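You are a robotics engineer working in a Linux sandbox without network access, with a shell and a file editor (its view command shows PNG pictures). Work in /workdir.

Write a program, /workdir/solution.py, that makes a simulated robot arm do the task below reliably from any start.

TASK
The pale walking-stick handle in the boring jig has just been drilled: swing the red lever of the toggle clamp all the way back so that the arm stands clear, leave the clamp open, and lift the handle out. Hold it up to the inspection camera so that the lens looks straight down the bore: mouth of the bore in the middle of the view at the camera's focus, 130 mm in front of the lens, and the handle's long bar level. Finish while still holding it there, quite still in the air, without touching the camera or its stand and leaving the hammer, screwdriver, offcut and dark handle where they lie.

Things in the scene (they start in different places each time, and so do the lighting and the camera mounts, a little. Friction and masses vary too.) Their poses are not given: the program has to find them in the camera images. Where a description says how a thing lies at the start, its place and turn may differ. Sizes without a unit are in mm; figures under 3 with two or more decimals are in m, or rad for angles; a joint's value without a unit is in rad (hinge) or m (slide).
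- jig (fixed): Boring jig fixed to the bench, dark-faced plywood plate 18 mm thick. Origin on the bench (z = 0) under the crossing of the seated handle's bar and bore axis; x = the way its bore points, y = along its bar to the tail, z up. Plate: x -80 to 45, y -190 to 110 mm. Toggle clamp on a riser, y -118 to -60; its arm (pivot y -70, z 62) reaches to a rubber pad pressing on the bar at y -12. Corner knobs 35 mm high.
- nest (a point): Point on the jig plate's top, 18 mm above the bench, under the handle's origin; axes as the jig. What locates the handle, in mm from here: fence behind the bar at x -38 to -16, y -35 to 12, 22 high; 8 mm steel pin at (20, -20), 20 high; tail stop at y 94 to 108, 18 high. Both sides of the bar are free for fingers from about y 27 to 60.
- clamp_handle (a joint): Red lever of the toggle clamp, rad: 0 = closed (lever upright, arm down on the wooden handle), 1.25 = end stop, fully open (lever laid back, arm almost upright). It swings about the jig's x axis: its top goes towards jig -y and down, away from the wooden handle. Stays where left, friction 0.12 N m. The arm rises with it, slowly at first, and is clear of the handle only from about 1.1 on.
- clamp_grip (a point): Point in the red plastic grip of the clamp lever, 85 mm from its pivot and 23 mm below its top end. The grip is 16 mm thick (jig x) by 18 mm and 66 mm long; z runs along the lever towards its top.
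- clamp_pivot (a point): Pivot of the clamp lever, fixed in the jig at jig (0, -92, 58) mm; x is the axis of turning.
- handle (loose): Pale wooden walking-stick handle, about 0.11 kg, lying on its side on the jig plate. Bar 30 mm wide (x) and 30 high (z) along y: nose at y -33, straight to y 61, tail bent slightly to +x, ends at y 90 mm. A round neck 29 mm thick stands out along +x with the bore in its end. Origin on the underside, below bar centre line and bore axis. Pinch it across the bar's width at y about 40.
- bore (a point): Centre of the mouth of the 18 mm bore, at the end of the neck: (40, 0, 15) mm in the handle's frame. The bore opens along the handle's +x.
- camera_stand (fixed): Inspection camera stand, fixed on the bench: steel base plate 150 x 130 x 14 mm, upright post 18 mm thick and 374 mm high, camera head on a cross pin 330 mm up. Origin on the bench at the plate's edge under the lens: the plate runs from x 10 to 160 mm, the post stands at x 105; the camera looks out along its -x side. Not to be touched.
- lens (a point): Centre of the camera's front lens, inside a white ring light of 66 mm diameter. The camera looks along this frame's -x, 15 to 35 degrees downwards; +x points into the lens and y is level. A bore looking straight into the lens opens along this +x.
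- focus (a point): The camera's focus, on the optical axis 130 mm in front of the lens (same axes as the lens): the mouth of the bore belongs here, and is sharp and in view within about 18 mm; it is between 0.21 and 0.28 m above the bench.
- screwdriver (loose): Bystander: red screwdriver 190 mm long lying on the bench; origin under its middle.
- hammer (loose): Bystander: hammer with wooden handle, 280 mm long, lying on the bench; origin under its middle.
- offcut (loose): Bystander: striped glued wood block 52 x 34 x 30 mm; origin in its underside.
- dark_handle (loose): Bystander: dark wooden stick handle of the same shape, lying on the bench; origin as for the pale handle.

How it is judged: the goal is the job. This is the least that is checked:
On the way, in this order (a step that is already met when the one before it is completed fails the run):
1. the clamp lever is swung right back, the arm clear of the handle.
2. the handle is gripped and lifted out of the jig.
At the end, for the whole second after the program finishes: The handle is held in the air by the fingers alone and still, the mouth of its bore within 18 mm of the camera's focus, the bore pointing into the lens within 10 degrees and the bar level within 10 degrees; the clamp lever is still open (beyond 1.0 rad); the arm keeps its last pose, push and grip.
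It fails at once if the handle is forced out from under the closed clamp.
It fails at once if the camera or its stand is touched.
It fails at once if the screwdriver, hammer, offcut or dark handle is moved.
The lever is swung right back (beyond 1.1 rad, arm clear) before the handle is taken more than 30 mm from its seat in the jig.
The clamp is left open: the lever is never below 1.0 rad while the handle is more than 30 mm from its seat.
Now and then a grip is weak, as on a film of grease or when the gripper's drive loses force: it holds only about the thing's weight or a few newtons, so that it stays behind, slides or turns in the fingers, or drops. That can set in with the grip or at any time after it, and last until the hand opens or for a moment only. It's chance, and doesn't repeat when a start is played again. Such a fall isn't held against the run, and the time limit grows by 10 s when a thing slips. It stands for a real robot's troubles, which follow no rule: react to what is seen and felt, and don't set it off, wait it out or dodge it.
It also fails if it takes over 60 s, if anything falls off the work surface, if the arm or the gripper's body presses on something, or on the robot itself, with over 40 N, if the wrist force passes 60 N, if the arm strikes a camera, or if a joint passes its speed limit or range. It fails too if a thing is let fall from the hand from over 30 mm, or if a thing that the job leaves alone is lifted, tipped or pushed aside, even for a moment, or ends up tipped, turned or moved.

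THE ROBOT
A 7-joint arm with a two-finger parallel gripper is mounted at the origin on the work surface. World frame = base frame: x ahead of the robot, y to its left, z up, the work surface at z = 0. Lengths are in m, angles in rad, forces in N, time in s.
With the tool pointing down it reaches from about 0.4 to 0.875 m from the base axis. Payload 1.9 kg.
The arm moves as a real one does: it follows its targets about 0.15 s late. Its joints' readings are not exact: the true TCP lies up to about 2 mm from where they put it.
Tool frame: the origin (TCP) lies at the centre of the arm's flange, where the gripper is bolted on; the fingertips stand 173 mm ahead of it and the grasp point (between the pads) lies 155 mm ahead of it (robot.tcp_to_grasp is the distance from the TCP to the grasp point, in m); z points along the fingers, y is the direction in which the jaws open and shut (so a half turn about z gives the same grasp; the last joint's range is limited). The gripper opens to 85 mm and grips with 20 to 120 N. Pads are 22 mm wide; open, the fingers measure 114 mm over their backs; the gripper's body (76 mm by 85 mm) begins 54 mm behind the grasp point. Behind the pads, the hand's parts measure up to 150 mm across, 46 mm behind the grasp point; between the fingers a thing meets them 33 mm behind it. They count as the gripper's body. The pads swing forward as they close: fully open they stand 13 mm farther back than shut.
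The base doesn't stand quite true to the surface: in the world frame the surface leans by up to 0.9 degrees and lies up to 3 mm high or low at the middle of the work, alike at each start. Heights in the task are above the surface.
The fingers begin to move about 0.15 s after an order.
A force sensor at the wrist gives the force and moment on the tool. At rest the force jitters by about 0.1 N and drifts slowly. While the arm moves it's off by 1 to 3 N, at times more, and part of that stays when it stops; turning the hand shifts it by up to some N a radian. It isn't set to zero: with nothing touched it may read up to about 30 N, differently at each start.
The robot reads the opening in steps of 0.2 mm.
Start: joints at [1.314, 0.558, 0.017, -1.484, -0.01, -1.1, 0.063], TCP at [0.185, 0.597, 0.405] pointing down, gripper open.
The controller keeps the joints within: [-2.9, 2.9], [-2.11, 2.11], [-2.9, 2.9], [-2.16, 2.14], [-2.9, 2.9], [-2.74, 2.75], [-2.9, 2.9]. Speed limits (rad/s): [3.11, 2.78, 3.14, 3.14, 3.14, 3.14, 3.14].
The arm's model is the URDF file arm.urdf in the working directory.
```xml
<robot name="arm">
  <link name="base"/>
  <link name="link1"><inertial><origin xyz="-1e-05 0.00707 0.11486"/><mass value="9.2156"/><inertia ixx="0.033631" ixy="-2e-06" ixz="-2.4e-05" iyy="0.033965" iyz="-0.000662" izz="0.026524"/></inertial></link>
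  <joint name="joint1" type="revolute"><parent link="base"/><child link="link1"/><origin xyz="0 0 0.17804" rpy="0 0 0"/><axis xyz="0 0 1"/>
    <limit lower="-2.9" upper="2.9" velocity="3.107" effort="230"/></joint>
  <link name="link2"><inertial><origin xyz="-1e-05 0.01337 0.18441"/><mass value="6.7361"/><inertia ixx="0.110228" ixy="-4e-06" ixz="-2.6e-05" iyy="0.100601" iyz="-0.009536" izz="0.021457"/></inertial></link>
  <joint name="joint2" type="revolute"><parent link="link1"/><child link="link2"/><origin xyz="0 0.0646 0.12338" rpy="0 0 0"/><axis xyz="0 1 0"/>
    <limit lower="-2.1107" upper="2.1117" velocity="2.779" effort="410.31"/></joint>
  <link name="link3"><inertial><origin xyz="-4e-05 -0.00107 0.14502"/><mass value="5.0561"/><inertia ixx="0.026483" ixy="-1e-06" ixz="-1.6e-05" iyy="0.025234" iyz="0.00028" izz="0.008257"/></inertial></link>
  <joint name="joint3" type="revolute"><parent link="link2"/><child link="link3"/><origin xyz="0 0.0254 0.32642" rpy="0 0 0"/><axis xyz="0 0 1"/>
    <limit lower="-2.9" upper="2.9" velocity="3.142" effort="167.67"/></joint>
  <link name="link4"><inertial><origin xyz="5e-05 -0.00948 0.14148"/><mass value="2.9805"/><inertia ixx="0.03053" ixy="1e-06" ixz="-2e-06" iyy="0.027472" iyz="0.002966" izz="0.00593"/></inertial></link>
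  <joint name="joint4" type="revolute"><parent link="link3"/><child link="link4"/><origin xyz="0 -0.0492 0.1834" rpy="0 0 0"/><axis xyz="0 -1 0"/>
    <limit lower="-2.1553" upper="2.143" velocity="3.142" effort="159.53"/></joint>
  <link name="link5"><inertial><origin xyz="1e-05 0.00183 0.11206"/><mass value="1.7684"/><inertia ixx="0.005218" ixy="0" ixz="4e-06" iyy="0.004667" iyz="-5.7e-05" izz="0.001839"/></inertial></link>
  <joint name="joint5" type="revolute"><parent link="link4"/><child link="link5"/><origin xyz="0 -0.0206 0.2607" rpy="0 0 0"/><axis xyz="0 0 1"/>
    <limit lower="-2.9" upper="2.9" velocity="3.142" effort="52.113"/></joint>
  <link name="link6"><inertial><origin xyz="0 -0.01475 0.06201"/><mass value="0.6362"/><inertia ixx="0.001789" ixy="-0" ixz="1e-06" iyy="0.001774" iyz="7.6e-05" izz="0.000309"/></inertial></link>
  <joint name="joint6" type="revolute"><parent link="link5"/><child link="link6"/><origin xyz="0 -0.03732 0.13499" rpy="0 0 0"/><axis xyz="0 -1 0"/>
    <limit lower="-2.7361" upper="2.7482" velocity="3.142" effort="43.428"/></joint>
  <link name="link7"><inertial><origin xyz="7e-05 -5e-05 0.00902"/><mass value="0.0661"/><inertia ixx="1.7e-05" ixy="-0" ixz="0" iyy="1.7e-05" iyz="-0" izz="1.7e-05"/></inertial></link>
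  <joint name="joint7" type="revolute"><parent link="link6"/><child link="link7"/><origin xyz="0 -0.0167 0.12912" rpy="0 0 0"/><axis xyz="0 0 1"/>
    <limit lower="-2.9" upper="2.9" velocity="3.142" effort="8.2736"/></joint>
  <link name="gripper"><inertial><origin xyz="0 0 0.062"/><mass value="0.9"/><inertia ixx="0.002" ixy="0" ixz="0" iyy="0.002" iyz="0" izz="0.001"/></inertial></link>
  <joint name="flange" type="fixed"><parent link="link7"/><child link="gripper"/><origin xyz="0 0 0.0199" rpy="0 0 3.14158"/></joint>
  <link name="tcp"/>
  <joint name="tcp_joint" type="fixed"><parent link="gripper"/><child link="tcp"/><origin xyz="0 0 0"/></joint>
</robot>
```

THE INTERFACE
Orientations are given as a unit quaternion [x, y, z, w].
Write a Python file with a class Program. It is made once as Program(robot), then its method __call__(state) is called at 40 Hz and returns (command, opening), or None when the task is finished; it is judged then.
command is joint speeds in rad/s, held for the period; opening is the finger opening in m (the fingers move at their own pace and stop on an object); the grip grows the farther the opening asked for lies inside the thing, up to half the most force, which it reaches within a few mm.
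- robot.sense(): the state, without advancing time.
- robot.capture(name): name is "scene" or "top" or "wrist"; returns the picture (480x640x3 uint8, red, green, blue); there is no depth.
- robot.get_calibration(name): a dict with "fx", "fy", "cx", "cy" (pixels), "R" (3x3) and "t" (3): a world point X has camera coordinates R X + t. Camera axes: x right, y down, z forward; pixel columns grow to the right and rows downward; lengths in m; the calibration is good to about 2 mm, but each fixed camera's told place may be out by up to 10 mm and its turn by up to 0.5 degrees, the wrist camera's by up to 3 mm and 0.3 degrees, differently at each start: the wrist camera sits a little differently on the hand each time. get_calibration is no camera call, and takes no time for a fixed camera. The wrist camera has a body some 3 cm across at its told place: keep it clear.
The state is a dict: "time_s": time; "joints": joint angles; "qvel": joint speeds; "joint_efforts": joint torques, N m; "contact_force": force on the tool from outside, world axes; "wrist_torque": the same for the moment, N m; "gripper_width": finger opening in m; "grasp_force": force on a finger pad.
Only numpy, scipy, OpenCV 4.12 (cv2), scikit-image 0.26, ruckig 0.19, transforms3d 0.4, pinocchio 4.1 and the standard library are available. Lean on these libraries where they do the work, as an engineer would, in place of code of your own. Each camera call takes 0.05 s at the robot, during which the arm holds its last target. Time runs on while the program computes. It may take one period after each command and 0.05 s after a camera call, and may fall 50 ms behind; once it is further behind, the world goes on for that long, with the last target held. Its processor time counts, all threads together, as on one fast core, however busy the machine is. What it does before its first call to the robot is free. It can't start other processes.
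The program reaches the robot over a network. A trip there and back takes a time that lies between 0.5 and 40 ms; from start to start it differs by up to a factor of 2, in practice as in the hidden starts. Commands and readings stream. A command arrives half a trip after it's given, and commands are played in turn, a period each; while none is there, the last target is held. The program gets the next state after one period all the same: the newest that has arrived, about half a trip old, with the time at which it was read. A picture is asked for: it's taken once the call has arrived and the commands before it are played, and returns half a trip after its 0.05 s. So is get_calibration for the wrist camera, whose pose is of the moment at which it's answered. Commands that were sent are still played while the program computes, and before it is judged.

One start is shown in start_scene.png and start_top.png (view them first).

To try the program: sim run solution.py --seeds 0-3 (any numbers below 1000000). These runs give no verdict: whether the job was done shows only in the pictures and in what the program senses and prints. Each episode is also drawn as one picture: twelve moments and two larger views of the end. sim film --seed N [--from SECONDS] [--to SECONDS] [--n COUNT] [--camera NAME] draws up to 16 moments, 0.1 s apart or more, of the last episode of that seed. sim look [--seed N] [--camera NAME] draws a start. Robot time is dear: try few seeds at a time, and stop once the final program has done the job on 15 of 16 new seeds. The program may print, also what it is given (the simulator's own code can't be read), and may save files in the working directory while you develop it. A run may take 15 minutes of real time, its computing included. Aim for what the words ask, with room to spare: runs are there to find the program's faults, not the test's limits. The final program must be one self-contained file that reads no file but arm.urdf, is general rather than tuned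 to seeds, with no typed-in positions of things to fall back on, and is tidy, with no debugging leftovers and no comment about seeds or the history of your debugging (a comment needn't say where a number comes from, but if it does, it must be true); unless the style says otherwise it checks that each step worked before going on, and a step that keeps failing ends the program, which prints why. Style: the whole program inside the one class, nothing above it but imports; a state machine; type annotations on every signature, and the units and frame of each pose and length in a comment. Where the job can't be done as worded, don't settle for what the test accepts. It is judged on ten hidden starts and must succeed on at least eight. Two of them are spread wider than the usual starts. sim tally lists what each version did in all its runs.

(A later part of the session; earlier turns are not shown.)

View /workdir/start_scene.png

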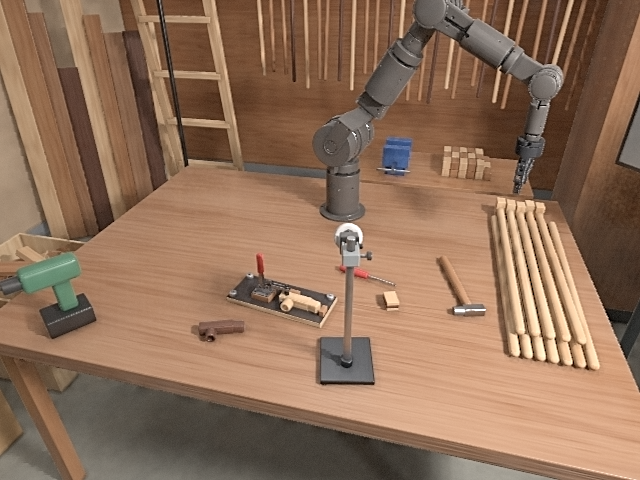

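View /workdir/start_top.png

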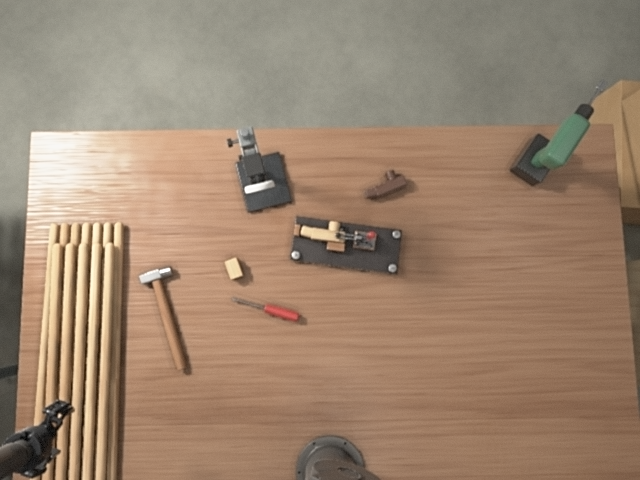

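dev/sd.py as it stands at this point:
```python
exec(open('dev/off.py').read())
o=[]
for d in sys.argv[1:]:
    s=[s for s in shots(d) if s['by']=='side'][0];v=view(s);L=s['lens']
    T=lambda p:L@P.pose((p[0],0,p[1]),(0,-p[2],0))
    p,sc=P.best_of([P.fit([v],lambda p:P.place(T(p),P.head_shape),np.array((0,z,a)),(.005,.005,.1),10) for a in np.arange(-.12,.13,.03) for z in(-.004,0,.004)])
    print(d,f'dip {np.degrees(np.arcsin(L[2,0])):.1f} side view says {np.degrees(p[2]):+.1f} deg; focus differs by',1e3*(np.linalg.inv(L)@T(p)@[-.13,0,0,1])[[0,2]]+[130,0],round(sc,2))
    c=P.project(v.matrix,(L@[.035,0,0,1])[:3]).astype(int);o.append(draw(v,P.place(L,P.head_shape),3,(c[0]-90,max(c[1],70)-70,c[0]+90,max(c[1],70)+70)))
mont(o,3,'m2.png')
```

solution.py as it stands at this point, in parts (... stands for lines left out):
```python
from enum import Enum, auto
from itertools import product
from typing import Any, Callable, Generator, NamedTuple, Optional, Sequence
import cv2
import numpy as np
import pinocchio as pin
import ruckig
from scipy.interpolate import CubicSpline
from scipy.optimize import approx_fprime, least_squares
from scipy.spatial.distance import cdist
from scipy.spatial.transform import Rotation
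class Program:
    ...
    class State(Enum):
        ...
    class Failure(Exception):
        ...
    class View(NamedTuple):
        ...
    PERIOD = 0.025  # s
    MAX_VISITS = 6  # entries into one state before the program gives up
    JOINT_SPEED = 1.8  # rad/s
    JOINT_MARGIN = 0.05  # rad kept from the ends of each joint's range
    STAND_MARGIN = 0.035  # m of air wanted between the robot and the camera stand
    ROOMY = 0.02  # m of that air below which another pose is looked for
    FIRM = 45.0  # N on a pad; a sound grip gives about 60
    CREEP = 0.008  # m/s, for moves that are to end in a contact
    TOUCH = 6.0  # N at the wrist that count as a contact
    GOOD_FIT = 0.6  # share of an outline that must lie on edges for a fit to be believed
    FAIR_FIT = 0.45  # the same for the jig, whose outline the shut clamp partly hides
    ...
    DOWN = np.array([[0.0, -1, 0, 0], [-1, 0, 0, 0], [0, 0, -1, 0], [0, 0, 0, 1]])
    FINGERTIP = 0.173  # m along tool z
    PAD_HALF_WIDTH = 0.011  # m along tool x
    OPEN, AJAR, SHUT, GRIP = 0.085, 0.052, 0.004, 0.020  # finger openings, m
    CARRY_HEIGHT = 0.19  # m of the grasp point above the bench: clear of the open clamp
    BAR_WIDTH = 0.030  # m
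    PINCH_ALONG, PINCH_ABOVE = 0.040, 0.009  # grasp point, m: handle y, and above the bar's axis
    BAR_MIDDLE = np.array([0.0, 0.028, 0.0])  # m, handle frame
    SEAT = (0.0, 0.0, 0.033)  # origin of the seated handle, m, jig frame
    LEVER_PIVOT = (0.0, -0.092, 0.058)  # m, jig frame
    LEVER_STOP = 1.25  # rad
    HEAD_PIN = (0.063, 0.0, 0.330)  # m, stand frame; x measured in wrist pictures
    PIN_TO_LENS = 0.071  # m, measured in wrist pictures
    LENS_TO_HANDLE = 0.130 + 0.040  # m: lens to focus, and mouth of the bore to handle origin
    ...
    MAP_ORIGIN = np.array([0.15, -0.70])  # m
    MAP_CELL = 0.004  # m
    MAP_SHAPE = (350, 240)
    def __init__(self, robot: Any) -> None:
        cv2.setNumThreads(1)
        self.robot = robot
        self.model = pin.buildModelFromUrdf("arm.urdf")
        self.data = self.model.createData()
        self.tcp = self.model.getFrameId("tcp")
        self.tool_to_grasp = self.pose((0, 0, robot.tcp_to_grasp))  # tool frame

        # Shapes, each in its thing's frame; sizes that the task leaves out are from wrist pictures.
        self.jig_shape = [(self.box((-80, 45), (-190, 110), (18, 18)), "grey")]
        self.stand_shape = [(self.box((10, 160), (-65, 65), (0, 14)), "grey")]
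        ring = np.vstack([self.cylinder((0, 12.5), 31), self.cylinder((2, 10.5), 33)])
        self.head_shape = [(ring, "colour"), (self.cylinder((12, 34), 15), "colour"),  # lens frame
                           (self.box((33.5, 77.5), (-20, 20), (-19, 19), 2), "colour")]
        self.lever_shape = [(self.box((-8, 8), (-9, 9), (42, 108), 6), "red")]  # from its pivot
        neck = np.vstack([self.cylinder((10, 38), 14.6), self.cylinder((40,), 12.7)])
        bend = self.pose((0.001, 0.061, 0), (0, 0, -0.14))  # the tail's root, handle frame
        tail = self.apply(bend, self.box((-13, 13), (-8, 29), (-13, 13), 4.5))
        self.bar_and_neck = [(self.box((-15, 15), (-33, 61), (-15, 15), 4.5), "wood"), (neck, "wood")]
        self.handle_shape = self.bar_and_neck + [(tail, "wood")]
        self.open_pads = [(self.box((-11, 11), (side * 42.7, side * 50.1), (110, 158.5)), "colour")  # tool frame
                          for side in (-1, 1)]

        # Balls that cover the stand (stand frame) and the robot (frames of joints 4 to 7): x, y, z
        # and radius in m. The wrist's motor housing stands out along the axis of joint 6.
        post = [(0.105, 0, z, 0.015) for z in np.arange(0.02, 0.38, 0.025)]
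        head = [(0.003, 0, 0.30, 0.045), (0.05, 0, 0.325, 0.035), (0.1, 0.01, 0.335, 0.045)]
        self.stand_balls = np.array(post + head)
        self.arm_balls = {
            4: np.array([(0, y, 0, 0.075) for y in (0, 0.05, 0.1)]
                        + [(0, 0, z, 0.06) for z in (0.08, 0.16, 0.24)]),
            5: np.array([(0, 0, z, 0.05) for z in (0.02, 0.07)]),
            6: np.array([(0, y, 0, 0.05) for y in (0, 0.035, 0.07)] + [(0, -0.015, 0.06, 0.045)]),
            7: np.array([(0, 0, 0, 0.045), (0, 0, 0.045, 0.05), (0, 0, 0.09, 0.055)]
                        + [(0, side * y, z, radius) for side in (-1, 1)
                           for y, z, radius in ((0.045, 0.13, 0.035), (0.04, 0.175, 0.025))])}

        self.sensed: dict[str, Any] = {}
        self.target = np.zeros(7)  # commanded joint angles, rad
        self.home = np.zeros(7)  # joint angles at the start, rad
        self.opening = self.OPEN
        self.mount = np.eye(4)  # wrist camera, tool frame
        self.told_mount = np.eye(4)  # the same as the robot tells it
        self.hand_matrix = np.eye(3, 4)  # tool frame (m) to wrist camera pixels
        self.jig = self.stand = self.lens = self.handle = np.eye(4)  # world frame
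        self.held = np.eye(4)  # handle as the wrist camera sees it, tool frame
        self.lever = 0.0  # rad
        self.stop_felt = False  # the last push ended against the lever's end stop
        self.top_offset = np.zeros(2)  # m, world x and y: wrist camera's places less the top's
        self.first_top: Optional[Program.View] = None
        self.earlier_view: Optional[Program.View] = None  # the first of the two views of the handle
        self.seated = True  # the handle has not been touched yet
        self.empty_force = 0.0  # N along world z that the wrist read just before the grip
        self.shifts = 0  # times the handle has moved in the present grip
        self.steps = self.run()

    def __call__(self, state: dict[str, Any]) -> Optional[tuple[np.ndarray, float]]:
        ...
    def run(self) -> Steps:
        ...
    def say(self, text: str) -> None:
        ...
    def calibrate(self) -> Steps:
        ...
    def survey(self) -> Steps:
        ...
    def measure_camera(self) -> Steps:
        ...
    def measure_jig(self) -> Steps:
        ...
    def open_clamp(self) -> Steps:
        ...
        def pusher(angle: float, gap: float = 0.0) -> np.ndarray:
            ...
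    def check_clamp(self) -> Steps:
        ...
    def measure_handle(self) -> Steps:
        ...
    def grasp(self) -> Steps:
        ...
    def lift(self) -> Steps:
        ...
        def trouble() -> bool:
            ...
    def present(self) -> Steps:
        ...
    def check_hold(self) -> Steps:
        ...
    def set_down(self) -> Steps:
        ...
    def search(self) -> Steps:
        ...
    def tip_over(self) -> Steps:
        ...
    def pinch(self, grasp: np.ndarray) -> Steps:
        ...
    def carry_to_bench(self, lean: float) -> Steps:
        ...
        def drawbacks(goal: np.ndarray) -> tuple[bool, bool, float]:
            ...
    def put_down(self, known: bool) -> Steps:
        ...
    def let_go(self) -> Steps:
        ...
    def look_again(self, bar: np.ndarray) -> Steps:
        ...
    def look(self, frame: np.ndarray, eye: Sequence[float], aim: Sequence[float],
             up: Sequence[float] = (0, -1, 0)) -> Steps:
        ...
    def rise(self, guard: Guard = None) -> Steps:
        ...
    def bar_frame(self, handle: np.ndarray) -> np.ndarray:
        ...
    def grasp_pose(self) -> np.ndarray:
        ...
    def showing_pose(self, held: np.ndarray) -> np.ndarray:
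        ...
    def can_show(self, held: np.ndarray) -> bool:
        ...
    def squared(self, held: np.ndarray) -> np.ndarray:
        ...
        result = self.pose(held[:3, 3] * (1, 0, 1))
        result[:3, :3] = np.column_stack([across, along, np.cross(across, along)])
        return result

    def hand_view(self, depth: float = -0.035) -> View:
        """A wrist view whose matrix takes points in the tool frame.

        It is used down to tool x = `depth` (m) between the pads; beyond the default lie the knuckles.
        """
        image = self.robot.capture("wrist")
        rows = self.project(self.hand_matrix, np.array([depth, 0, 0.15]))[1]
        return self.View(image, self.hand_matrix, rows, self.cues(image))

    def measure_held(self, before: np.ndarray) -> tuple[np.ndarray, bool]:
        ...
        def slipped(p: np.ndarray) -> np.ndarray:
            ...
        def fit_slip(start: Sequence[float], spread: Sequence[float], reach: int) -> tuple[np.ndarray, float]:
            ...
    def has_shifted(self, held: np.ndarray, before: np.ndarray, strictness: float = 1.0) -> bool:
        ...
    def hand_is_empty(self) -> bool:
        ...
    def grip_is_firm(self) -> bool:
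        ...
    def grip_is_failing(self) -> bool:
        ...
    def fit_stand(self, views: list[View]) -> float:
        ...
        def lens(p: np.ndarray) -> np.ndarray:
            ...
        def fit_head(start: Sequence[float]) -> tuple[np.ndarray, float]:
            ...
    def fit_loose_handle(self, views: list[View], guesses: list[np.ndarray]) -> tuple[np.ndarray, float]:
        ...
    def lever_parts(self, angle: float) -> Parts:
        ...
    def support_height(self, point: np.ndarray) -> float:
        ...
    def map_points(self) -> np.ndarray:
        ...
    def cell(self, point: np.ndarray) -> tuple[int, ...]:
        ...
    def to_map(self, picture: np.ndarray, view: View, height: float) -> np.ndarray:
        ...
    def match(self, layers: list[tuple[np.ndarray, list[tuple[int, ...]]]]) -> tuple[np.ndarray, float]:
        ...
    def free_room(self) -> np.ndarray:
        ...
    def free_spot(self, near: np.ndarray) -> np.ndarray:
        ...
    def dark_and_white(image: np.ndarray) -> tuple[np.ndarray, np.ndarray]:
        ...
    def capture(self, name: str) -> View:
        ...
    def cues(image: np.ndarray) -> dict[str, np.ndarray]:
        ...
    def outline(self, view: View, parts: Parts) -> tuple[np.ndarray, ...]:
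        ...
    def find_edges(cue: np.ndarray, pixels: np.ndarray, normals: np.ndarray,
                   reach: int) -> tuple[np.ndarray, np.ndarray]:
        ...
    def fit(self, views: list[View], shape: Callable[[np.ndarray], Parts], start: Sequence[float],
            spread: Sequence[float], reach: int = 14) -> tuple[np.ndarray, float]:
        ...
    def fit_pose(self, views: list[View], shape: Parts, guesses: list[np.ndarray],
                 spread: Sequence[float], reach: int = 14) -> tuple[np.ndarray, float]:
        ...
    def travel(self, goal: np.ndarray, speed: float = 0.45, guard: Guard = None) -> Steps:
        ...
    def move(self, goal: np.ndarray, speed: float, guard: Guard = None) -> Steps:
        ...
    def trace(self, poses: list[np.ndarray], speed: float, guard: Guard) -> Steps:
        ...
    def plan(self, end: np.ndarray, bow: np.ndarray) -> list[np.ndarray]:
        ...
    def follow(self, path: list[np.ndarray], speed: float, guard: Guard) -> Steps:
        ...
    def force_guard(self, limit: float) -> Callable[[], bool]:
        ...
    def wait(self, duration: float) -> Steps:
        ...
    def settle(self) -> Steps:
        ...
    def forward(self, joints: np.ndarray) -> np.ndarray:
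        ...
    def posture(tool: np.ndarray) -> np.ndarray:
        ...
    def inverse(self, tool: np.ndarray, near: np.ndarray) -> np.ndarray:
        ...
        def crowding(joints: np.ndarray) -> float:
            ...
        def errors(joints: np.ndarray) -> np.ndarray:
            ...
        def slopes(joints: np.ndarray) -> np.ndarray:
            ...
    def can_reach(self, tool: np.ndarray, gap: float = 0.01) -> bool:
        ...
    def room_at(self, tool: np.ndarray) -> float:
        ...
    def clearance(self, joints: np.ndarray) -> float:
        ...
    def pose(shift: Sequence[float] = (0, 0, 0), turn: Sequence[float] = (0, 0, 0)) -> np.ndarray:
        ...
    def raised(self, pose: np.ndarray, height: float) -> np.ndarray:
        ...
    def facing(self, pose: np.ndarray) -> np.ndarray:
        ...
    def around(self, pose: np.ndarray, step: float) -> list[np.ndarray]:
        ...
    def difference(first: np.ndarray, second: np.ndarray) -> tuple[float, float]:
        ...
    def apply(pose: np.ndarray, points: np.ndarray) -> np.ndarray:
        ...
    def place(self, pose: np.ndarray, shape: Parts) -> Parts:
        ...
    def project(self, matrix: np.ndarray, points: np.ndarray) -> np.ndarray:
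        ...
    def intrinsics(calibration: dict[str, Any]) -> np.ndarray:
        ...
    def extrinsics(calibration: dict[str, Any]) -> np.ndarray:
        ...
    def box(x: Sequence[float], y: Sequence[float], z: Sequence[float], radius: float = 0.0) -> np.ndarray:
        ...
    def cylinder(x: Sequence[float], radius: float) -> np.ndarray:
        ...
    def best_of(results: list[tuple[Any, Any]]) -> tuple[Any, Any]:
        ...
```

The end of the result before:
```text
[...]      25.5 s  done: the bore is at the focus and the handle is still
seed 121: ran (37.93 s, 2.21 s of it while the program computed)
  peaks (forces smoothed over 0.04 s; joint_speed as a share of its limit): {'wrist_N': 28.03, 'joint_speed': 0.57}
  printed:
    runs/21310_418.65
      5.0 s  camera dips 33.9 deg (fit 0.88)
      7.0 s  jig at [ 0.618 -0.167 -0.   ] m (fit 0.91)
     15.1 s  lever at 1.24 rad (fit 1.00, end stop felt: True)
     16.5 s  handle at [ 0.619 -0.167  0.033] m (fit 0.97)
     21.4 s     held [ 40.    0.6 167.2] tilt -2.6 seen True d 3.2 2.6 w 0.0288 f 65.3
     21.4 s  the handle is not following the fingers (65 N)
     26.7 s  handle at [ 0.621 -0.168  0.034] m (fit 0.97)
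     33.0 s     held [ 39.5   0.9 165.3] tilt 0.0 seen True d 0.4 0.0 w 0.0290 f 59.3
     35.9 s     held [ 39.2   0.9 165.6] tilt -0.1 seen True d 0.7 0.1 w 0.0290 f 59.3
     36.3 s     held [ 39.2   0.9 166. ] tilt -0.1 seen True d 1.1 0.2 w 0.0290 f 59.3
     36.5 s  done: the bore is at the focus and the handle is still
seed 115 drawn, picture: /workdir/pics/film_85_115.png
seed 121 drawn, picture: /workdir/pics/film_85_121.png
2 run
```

```bash
cd /workdir && cat > dev/l2.py <<'E'
exec(open('dev/off.py').read())
L=log(sys.argv[1]);a,b=map(float,sys.argv[2:4]);f0=None
for l in L[::int(sys.argv[4]) if len(sys.argv)>4 else 2]:
    if a<l['time_s']<b:
        f=np.array(l['contact_force']);f0=f if f0 is None else f0
        print(f"{l['time_s']:.2f} z {1e3*P.forward(np.array(l['joints']))[2,3]:.1f} op {l['op']*1e3:.1f} w {l['gripper_width']*1e3:.1f} g {l['grasp_force']:.1f}",f-f0)
E
python dev/l2.py runs/21310_418.65 18.8 23 3;echo; python dev/l2.py runs/21309_424.67 19 22 3
```

View /workdir/pics/film_85_121.png

```text
18.85 z 197.5 op 52.0 w 52.0 g 0.0 [0. 0. 0.]
18.93 z 196.5 op 52.0 w 52.0 g 0.0 [ 0.5  -0.1  -1.01]
19.00 z 196.5 op 52.0 w 52.0 g 0.0 [ 0.98  0.49 -1.03]
19.07 z 196.5 op 52.0 w 52.0 g 0.0 [ 1.52  0.17 -1.07]
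19.15 z 196.4 op 52.0 w 52.0 g 0.0 [ 1.2   0.44 -0.97]
19.23 z 196.4 op 31.0 w 52.0 g 0.0 [ 1.17  0.51 -1.09]
19.30 z 196.4 op 31.0 w 52.0 g 0.0 [ 1.3   0.49 -1.19]
19.38 z 196.4 op 31.0 w 49.5 g 0.0 [ 1.17  0.39 -1.36]
19.45 z 196.6 op 31.0 w 38.8 g 0.0 [ 0.9  -0.13 -1.7 ]
19.52 z 197.1 op 30.8 w 31.2 g 0.0 [ 1.09  0.68 -1.34]
19.60 z 197.2 op 30.5 w 31.0 g 0.0 [ 0.84  0.72 -1.04]
19.68 z 197.3 op 30.2 w 31.0 g 0.0 [ 0.8   0.43 -1.23]
19.75 z 197.3 op 29.9 w 30.6 g 0.1 [ 0.45  0.65 -1.13]
19.82 z 197.3 op 29.6 w 30.3 g 0.1 [ 0.63  0.76 -1.12]
19.90 z 197.4 op 29.3 w 30.1 g 2.5 [ 0.44  0.64 -0.77]
19.98 z 197.4 op 29.3 w 29.9 g 8.6 [0.5  0.57 0.03]
20.05 z 197.4 op 29.3 w 29.7 g 16.1 [0.26 0.87 1.58]
20.12 z 197.7 op 29.3 w 29.7 g 19.2 [-3.86 -0.43 -2.31]
20.20 z 198.0 op 29.3 w 29.7 g 23.3 [-9.9  -7.06 -3.8 ]
20.27 z 199.1 op 29.3 w 29.7 g 22.0 [-10.23  -2.63  -5.04]
20.35 z 200.0 op 20.0 w 29.7 g 21.7 [-9.59 -3.14 -4.85]
20.43 z 200.2 op 20.0 w 29.7 g 21.8 [-9.47 -3.81 -4.91]
20.50 z 200.2 op 20.0 w 29.0 g 61.3 [-9.98 -3.05 -4.15]
20.57 z 200.2 op 20.0 w 29.0 g 61.4 [-9.3  -0.43 -2.89]
20.65 z 200.2 op 20.0 w 29.0 g 61.5 [-9.13 -0.72 -2.91]
20.78 z 200.2 op 20.0 w 29.0 g 61.5 [-9.44 -0.55 -2.74]
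20.86 z 200.2 op 20.0 w 29.0 g 61.5 [-9.39 -0.36 -2.75]
20.93 z 200.6 op 20.0 w 29.0 g 61.2 [-7.13 -1.65 -4.93]
21.01 z 202.4 op 20.0 w 29.0 g 60.9 [-5.44 -2.16 -3.1 ]
21.08 z 205.4 op 20.0 w 29.7 g 24.2 [-2.93 -2.25 -1.69]
21.16 z 207.8 op 20.0 w 28.8 g 64.7 [-6.27 -0.83 -2.14]
21.23 z 207.5 op 20.0 w 28.8 g 65.1 [-4.95 -1.71 -0.55]
21.31 z 206.6 op 20.0 w 28.8 g 65.3 [-7.59 -2.97  0.25]
21.38 z 205.8 op 20.0 w 28.8 g 65.3 [-7.97 -2.62  0.2 ]
21.62 z 205.4 op 20.0 w 28.8 g 65.4 [-8.71 -2.43  0.59]
21.70 z 205.4 op 20.0 w 28.8 g 65.3 [-7.39 -2.15  0.15]
21.77 z 205.4 op 20.0 w 28.8 g 64.9 [-8.22  0.49 -1.91]
21.85 z 204.8 op 20.0 w 28.8 g 65.4 [-8.64 -3.56  0.22]
21.93 z 204.2 op 20.0 w 28.8 g 65.5 [-9.8  -2.97  0.85]
22.00 z 204.1 op 52.0 w 28.8 g 65.4 [-9.58 -1.67  0.36]
22.07 z 204.0 op 52.0 w 28.8 g 65.4 [-9.93 -1.24  0.9 ]
22.15 z 204.2 op 52.0 w 34.8 g 0.0 [ 1.51 -0.31 -0.46]
22.23 z 204.2 op 52.0 w 45.7 g 0.0 [ 1.31  0.63 -0.87]
22.30 z 203.9 op 52.0 w 52.0 g 0.0 [ 1.36  1.24 -1.22]
22.38 z 202.6 op 52.0 w 52.0 g 0.0 [ 1.36  0.79 -1.18]
22.45 z 201.4 op 52.0 w 52.0 g 0.0 [ 0.77  0.53 -0.53]
22.52 z 200.8 op 52.0 w 52.0 g 0.0 [ 1.46  0.65 -0.5 ]
22.60 z 200.5 op 52.0 w 52.0 g 0.0 [ 1.34  0.22 -1.04]
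22.68 z 200.4 op 52.0 w 52.0 g 0.0 [ 1.04  0.42 -0.85]
22.75 z 200.5 op 52.0 w 52.0 g 0.0 [ 1.61  0.16 -1.82]
22.82 z 203.6 op 52.0 w 52.0 g 0.0 [ 1.03  0.22 -1.81]
22.90 z 211.1 op 52.0 w 52.0 g 0.0 [ 0.8  -0.26 -1.65]
22.98 z 220.9 op 52.0 w 52.0 g 0.0 [ 0.84  0.65 -0.59]

19.06 z 197.2 op 52.0 w 52.0 g 0.0 [0. 0. 0.]
19.13 z 197.2 op 52.0 w 52.0 g 0.0 [0.19 0.19 0.07]
19.21 z 197.2 op 52.0 w 52.0 g 0.0 [-0.04 -0.28 -0.21]
19.28 z 197.1 op 31.0 w 52.0 g 0.0 [ 0.01 -0.18  0.02]
19.36 z 197.1 op 31.0 w 52.0 g 0.0 [-0.06  0.1  -0.09]
19.43 z 197.1 op 31.0 w 46.2 g 0.0 [ 0.02  0.09 -0.26]
19.51 z 197.1 op 31.0 w 35.0 g 0.0 [ 0.09  0.11 -0.48]
19.58 z 197.1 op 30.7 w 31.0 g 0.0 [ 0.2   0.11 -0.05]
19.66 z 197.1 op 30.4 w 31.0 g 0.0 [ 0.26  0.13 -0.1 ]
19.73 z 197.1 op 30.1 w 30.8 g 0.0 [ 0.11  0.16 -0.19]
19.81 z 197.1 op 29.8 w 30.6 g 0.0 [ 0.22  0.13 -0.2 ]
19.88 z 197.1 op 29.5 w 30.3 g 0.1 [0.37 0.19 0.11]
19.96 z 197.1 op 29.3 w 30.1 g 4.2 [-0.11  0.36  2.61]
20.03 z 197.2 op 29.3 w 29.9 g 11.0 [-0.58  0.82  6.  ]
20.11 z 197.2 op 29.3 w 29.7 g 18.8 [-0.41 -0.5   7.97]
20.18 z 197.3 op 29.3 w 29.7 g 18.7 [-1.56 -0.65 -0.62]
20.26 z 197.5 op 29.3 w 29.7 g 19.0 [-5.89 -1.35 -2.06]
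20.33 z 198.1 op 29.3 w 29.7 g 18.8 [-4.32 -0.01 -2.61]
20.41 z 199.5 op 20.0 w 29.7 g 18.9 [-4.33  0.68 -2.72]
20.48 z 200.7 op 20.0 w 29.7 g 18.9 [-2.68  0.77 -2.01]
20.56 z 201.4 op 20.0 w 29.0 g 61.0 [-2.62  0.22 -2.4 ]
20.63 z 201.6 op 20.0 w 29.0 g 61.0 [-1.64 -0.17 -1.84]
20.71 z 201.6 op 20.0 w 29.0 g 61.1 [-1.33  0.13 -1.45]
20.84 z 201.6 op 20.0 w 29.0 g 61.2 [-0.61  0.32 -1.26]
20.92 z 201.8 op 20.0 w 29.0 g 61.2 [-0.09  0.43 -1.31]
20.99 z 202.7 op 20.0 w 29.0 g 61.2 [-0.24  0.21 -1.98]
21.07 z 204.9 op 20.0 w 29.0 g 61.2 [ 0.18 -0.26 -0.61]
21.14 z 208.3 op 20.0 w 29.0 g 61.2 [-0.11 -0.13 -1.11]
21.22 z 211.9 op 20.0 w 29.0 g 61.2 [ 0.    0.51 -1.95]
21.29 z 215.5 op 20.0 w 29.0 g 61.1 [ 2.51  0.95 -2.67]
21.37 z 219.0 op 20.0 w 29.0 g 61.1 [ 5.71  0.32 -2.63]
21.44 z 222.3 op 20.0 w 29.0 g 61.3 [-1.13  0.23 -1.25]
21.52 z 225.2 op 20.0 w 29.0 g 61.3 [ 0.45 -0.29 -1.56]
21.59 z 226.9 op 20.0 w 29.0 g 61.3 [ 0.22  0.13 -0.72]
21.67 z 227.3 op 20.0 w 29.0 g 61.3 [-0.32  0.09 -1.63]
21.91 z 227.6 op 20.0 w 29.0 g 61.3 [-0.26  0.15 -1.8 ]
21.98 z 227.7 op 20.0 w 29.0 g 61.3 [-0.19 -0.03 -1.53]
```

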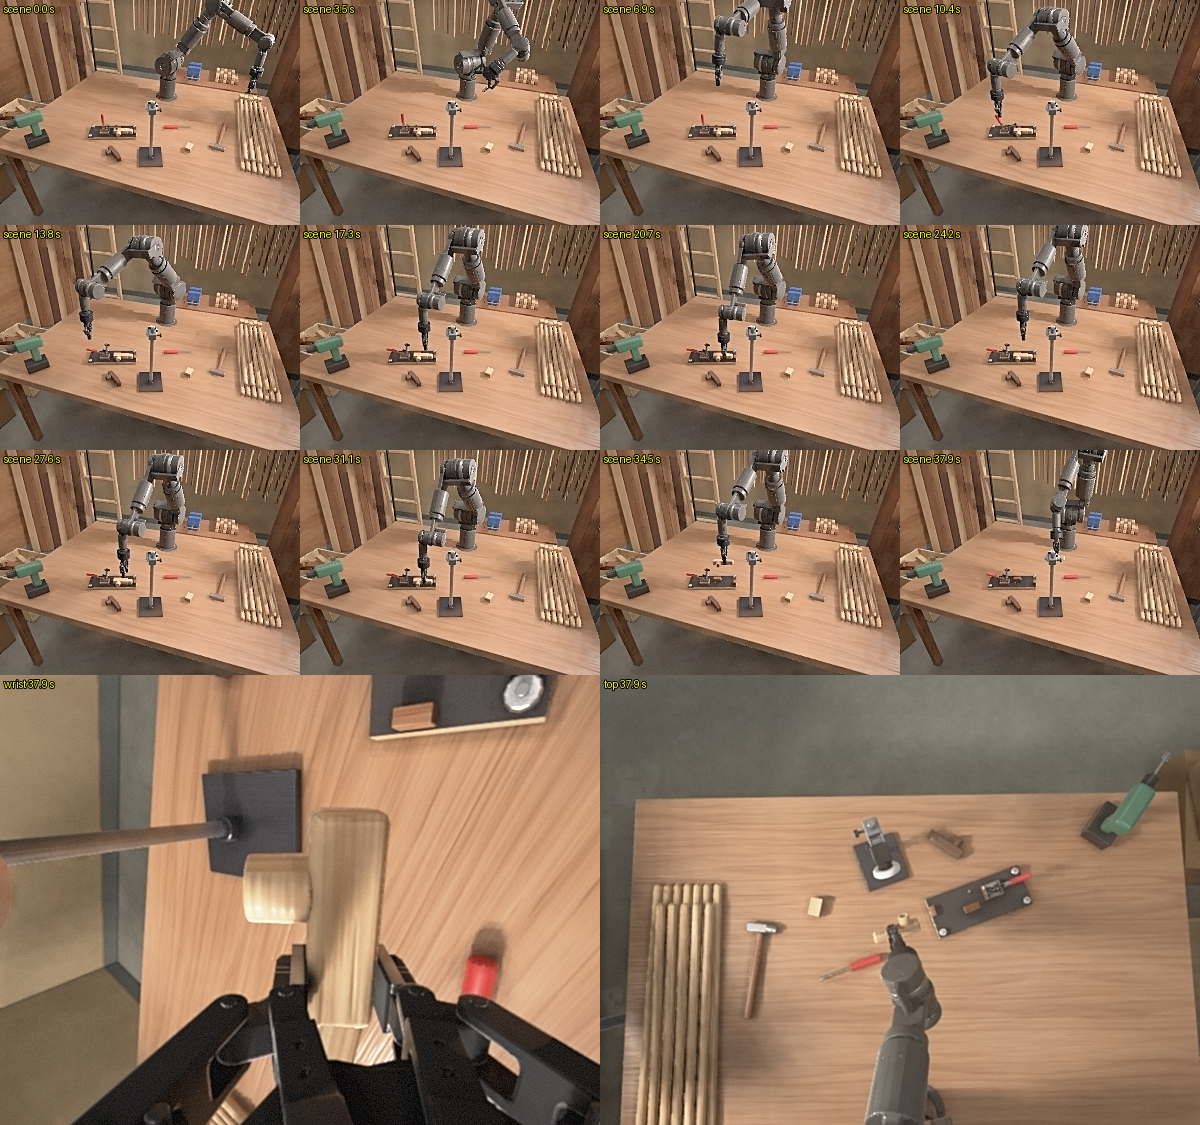

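```bash
cd /workdir && python dev/l2.py runs/21310_418.65 29.6 33 3; cat dev/inj.py dev/iB.py dev/iD.py; cat > dev/by.py <<'E'
exec(open('dev/off.py').read())
o=[]
for d in sorted(glob.glob('runs/2*')):
    S=shots(d);T=[s for s in S if s['name']=='top']
    if any(s['by']=='search' for s in T):
        print(d,[(s['by'],round(s['t'],1)) for s in T])
        f=[s for s in T if s['by']=='search']
        for s in (T[0],f[0],T[-1]): o.append(s['im'][90:390,100:560])
mont(o,3)
E
python dev/by.py
```

View /workdir/m1.png

```text
29.62 z 207.9 op 52.0 w 52.0 g 0.0 [0. 0. 0.]
29.70 z 206.9 op 52.0 w 52.0 g 0.0 [-0.29 -0.31  0.06]
29.77 z 206.2 op 52.0 w 52.0 g 0.0 [-0.09 -0.09  0.31]
29.85 z 205.2 op 52.0 w 52.0 g 0.0 [ 0.02 -0.27  0.28]
29.93 z 203.7 op 52.0 w 52.0 g 0.0 [-0.02 -0.83  0.09]
30.00 z 201.9 op 52.0 w 52.0 g 0.0 [ 0.11 -0.49  0.25]
30.07 z 199.9 op 52.0 w 52.0 g 0.0 [-0.22  0.34  0.21]
30.15 z 197.9 op 52.0 w 52.0 g 0.0 [-0.4  -0.41 -0.04]
30.23 z 196.7 op 52.0 w 52.0 g 0.0 [-0.   -0.72 -0.38]
30.30 z 196.4 op 52.0 w 52.0 g 0.0 [ 0.18 -0.87 -0.62]
30.38 z 196.6 op 52.0 w 52.0 g 0.0 [-0.29 -0.38 -0.64]
30.45 z 197.3 op 52.0 w 52.0 g 0.0 [ 0.15 -0.28 -0.14]
30.52 z 197.6 op 52.0 w 52.0 g 0.0 [ 0.29 -0.59  0.1 ]
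30.60 z 197.8 op 31.0 w 52.0 g 0.0 [-0.05 -0.59  0.34]
30.68 z 197.9 op 31.0 w 52.0 g 0.0 [-0.17 -0.33  0.17]
30.75 z 198.0 op 31.0 w 49.5 g 0.0 [ 0.04 -0.63  0.09]
30.82 z 198.1 op 31.0 w 38.8 g 0.0 [ 0.25 -0.12  0.31]
30.90 z 198.1 op 30.8 w 31.2 g 0.0 [ 0.36 -0.42  0.33]
30.98 z 198.1 op 30.5 w 31.0 g 0.1 [-0.42 -0.24  0.05]
31.05 z 198.2 op 30.2 w 31.0 g 0.1 [-0.22 -0.18  0.03]
31.12 z 198.2 op 29.9 w 30.6 g 0.1 [-0.36  0.01  0.  ]
31.20 z 198.2 op 29.6 w 30.3 g 1.0 [-0.55 -0.21  0.31]
31.27 z 198.2 op 29.5 w 30.1 g 5.4 [-1.5   0.23  2.72]
31.35 z 198.2 op 29.5 w 29.9 g 11.4 [-2.27  0.36  5.  ]
31.43 z 198.2 op 29.5 w 29.9 g 17.4 [-15.38   9.23  17.65]
31.50 z 198.2 op 29.5 w 29.9 g 22.3 [-20.05  -0.61  20.17]
31.57 z 198.5 op 29.5 w 29.9 g 24.5 [-14.84  -4.15  -2.21]
31.65 z 199.0 op 20.0 w 29.9 g 23.3 [-14.57  -1.01  -2.97]
31.73 z 199.1 op 20.0 w 29.9 g 23.1 [-14.4   -1.54  -3.64]
31.80 z 199.1 op 20.0 w 29.9 g 21.3 [-15.13   4.22  -2.13]
31.88 z 199.1 op 20.0 w 29.0 g 59.9 [-15.05   4.85  -2.75]
31.95 z 199.1 op 20.0 w 29.0 g 59.9 [-15.04   4.8   -2.91]
32.08 z 199.1 op 20.0 w 29.0 g 60.0 [-15.15   4.49  -2.98]
32.15 z 199.1 op 20.0 w 29.0 g 60.0 [-15.15   4.7   -2.92]
32.23 z 199.1 op 20.0 w 29.0 g 59.7 [-13.62   3.78  -4.59]
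32.30 z 200.3 op 20.0 w 29.0 g 59.4 [-11.46   2.96  -5.53]
32.38 z 202.8 op 20.0 w 29.0 g 59.4 [-8.52  2.03 -4.19]
32.45 z 206.3 op 20.0 w 29.0 g 59.3 [-5.26  2.11 -4.05]
32.52 z 210.1 op 20.0 w 29.0 g 59.4 [-0.93 -1.46 -2.05]
32.60 z 214.3 op 20.0 w 29.0 g 59.3 [-0.93 -1.1  -2.03]
32.67 z 218.9 op 20.0 w 29.0 g 59.3 [-1.65 -0.42 -0.82]
32.75 z 223.8 op 20.0 w 29.0 g 59.3 [-1.27 -0.3  -0.18]
32.83 z 227.0 op 20.0 w 29.0 g 59.3 [-0.66 -0.18 -1.26]
32.90 z 228.2 op 20.0 w 29.0 g 59.3 [-0.3  -0.26 -1.  ]
32.98 z 228.3 op 20.0 w 29.0 g 59.3 [-0.09 -0.54 -0.96]
exec(open('dev/rec.py').read())
class Inj(Rec):
    t0=None; over=False
    def present(s):
        if s.t0 is None: s.t0=s.sensed['time_s']+s.DELAY
        return (yield from super().present())
    def __call__(s,st):
        r=super().__call__(st)
        if r and s.t0 and not s.over and st['time_s']>s.t0:
            if r[1]>.03 or st['time_s']>s.t0+s.LEN: s.over=True
            else: return r[0],s.OPENING
        return r
exec(open('dev/inj.py').read())
class Program(Inj): DELAY=2.2; LEN=0.3; OPENING=0.034
exec(open('dev/inj.py').read())
class Program(Inj): DELAY=1.6; LEN=0.3; OPENING=0.03018
runs/20150_416.26 [('survey', 0.0), ('search', 27.8), ('search', 40.9), ('search', 55.1)]
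runs/20204_426.13 [('survey', 0.0), ('search', 26.6), ('check_hold', 41.2)]
runs/20336_416.26 [('survey', 0.0), ('search', 28.0)]
runs/20456_416.26 [('survey', 0.0), ('search', 28.1), ('check_hold', 42.6)]
runs/20508_416.26 [('survey', 0.0), ('search', 27.2)]
runs/20509_422.94 [('survey', 0.0), ('search', 27.3), ('check_hold', 50.7)]
runs/20559_421.67 [('survey', 0.0), ('search', 26.7)]
runs/20640_416.26 [('survey', 0.0), ('search', 27.0)]
runs/20691_421.67 [('survey', 0.0), ('search', 26.5), ('check_hold', 44.0)]
```

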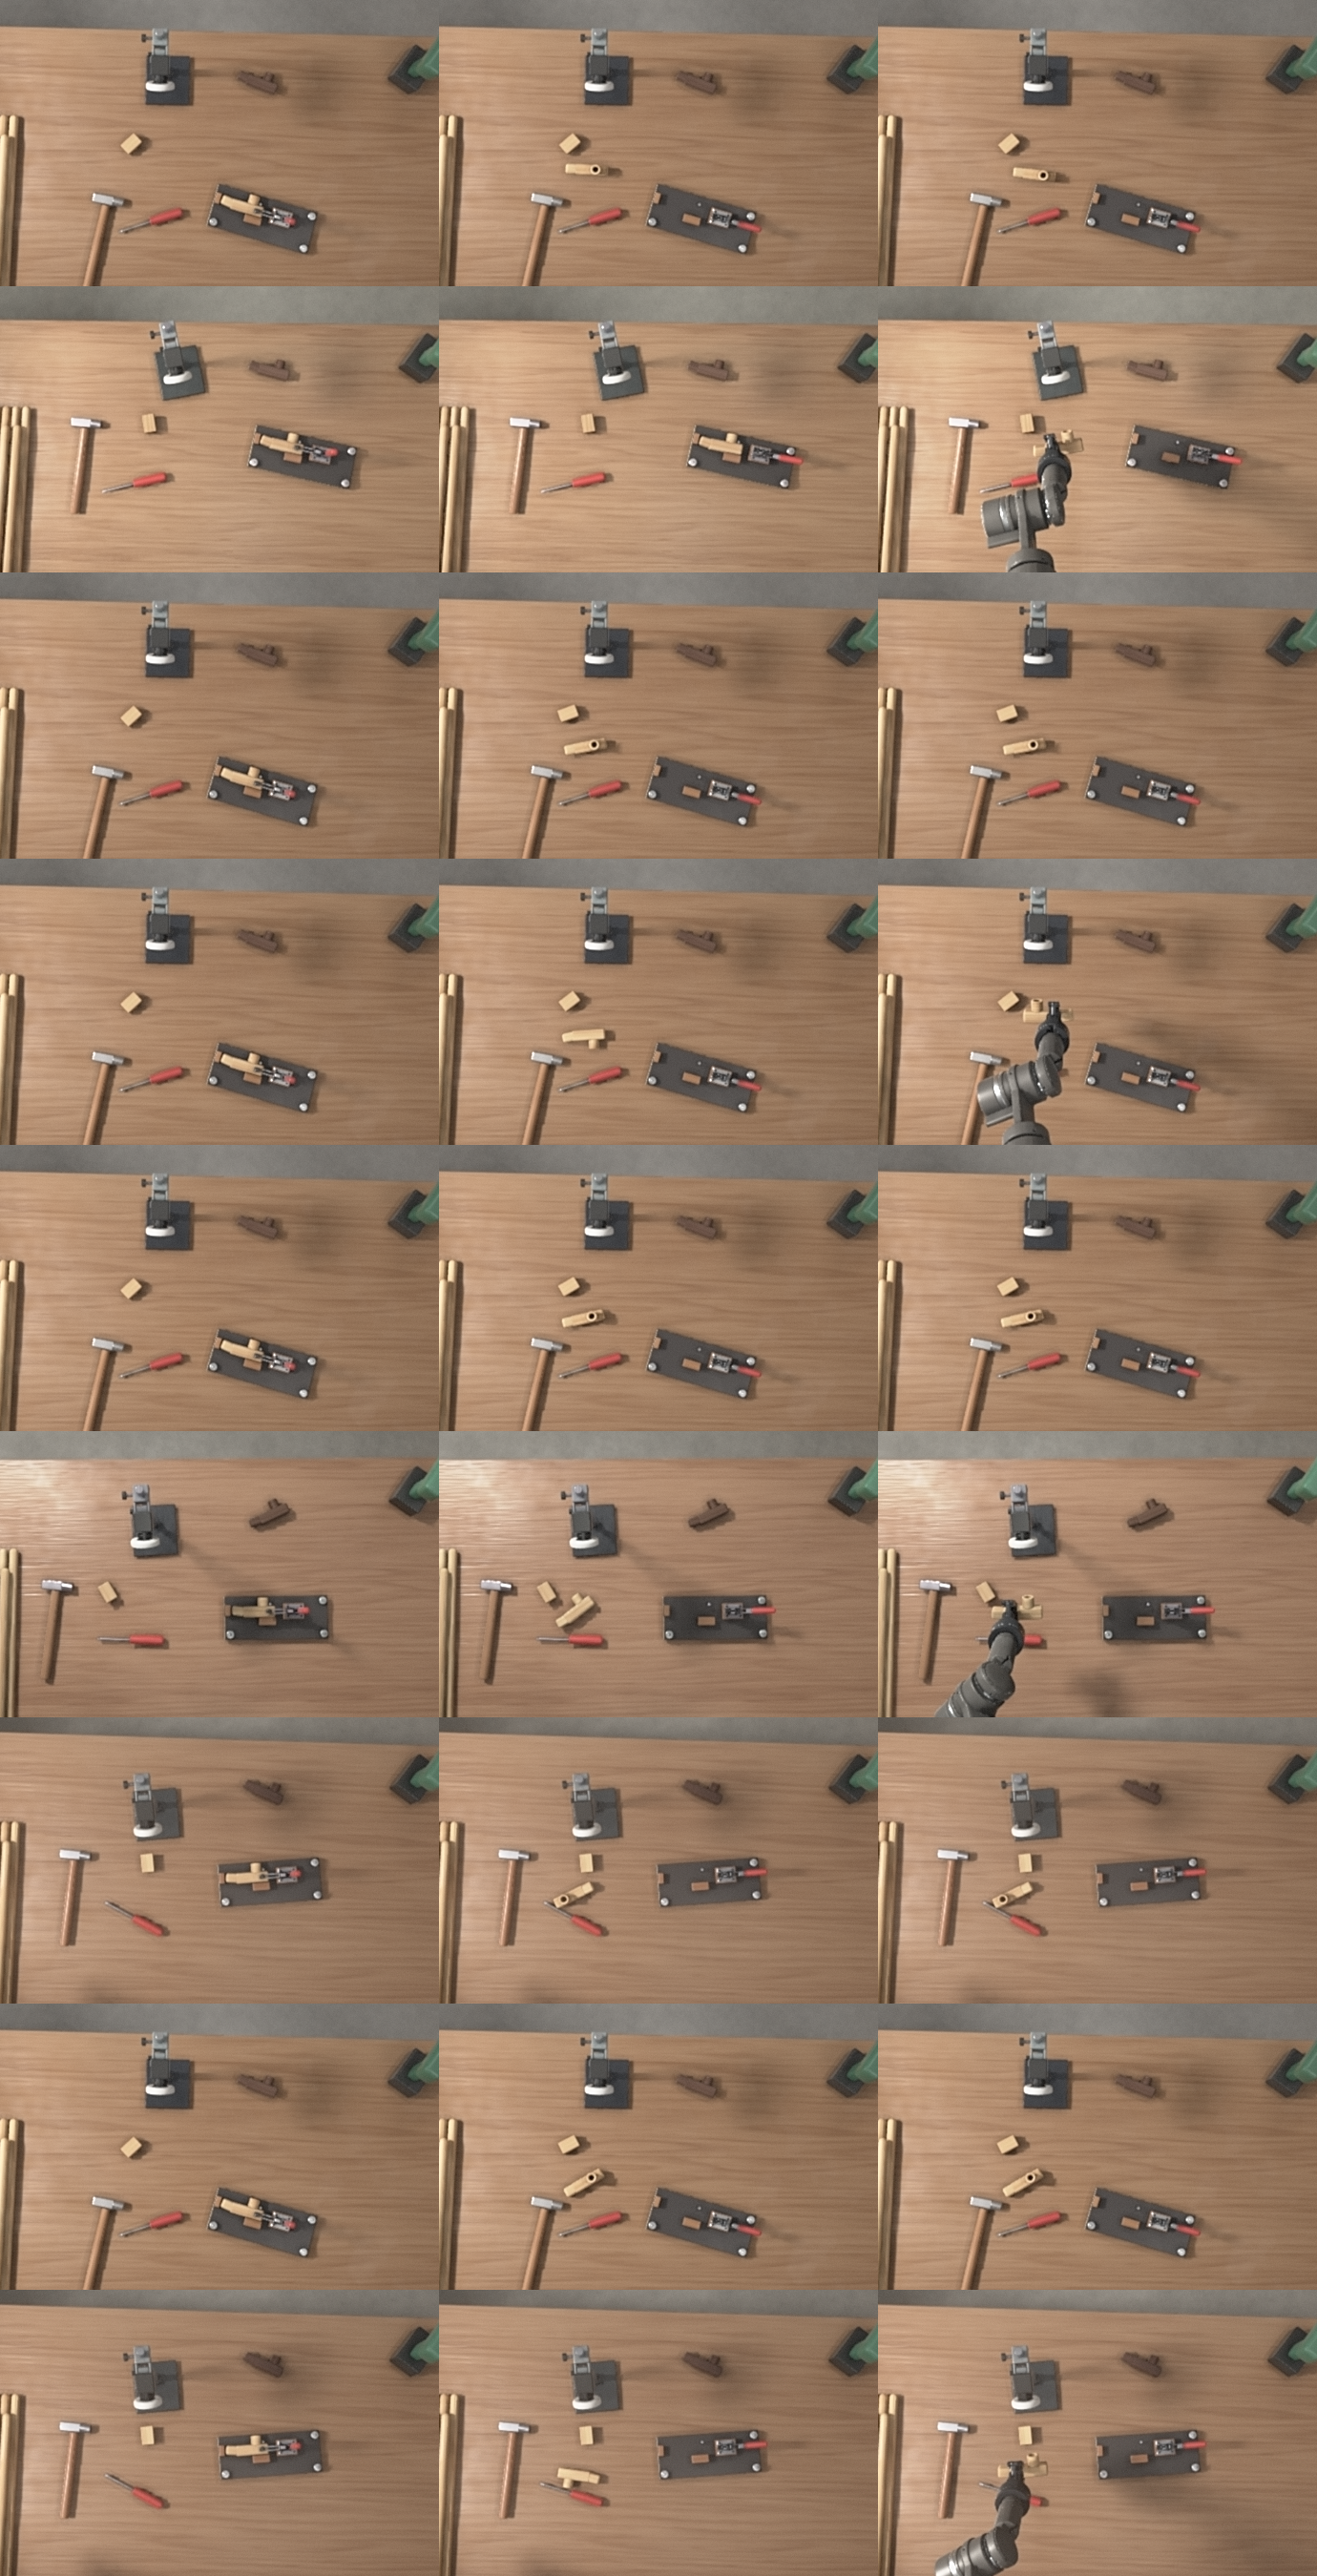

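```bash
cd /workdir && cat > /tmp/e.py <<'E'
exec(open('dev/ed.py').read())
rep("# the same as the robot tells it","# wrist camera as the robot tells it, tool frame")
rep('''        It is used down to tool x = `depth` (m) between the pads; beyond the default lie the knuckles.
''','''        The picture is used as far as tool x = `depth` (m) between the pads: by default, to the knuckles.
''')
save()
E
python /tmp/e.py; awk '{ if (length($0)>115) print FILENAME": "FNR": "length($0) }' solution.py; python dev/dry.py 60 2>&1 | tail; sim run dev/iB.py --seeds 2 2>&1 | tail -32
```

```text
0 [ 0.57 -0.21 -0.55] [0.56 0.26 0.44] dip 0.47 t 22.3 cl 58 err 0.1 present v 1.7 a 5 lim 0.050 elbow 0.66 cpu 0.5 
1 [ 0.53  0.   -0.43] [0.69 0.14 0.13] dip 0.55 t 21.1 cl 53 err 0.0 present v 1.8 a 6 lim 0.060 elbow 0.68 cpu 0.3 
2 [ 0.46 -0.2   0.38] [0.57 0.21 0.32] dip 0.33 t 22.0 cl 68 err 0.1 present v 1.7 a 5 lim 0.050 elbow 0.68 cpu 0.4 
bad 0
seed 2: ran (62.76 s, 3.09 s of it while the program computed)
  peaks (forces smoothed over 0.04 s; joint_speed as a share of its limit): {'wrist_N': 20.4, 'joint_speed': 0.56}
  printed:
    runs/21397_416.26
      5.3 s  camera dips 21.9 deg (fit 0.87)
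      7.3 s  jig at [ 0.418 -0.118  0.001] m (fit 0.89)
     15.5 s  lever at 1.24 rad (fit 1.00, end stop felt: True)
     17.0 s  handle at [ 0.419 -0.118  0.035] m (fit 0.97)
     22.0 s     held [4.010e+01 1.000e-01 1.645e+02] tilt -0.0 seen True d 0.1 0.0 w 0.0290 f 61.2
     24.9 s  the handle has dropped
     30.7 s  handle at [0.514 0.19  0.015] m (fit 0.78)
     50.9 s  handle at [0.552 0.366 0.015] m (fit 0.96)
     57.7 s     held [4.160e+01 1.000e-01 1.638e+02] tilt 0.0 seen True d 0.1 0.0 w 0.0290 f 59.1
     60.7 s     held [4.150e+01 1.000e-01 1.637e+02] tilt 0.1 seen True d 0.1 0.1 w 0.0290 f 59.2
     61.1 s     held [4.150e+01 1.000e-01 1.638e+02] tilt 0.2 seen True d 0.2 0.1 w 0.0290 f 59.2
     61.4 s  done: the bore is at the focus and the handle is still
seed 2 drawn, picture: /workdir/pics/film_86_2.png
1 run
```

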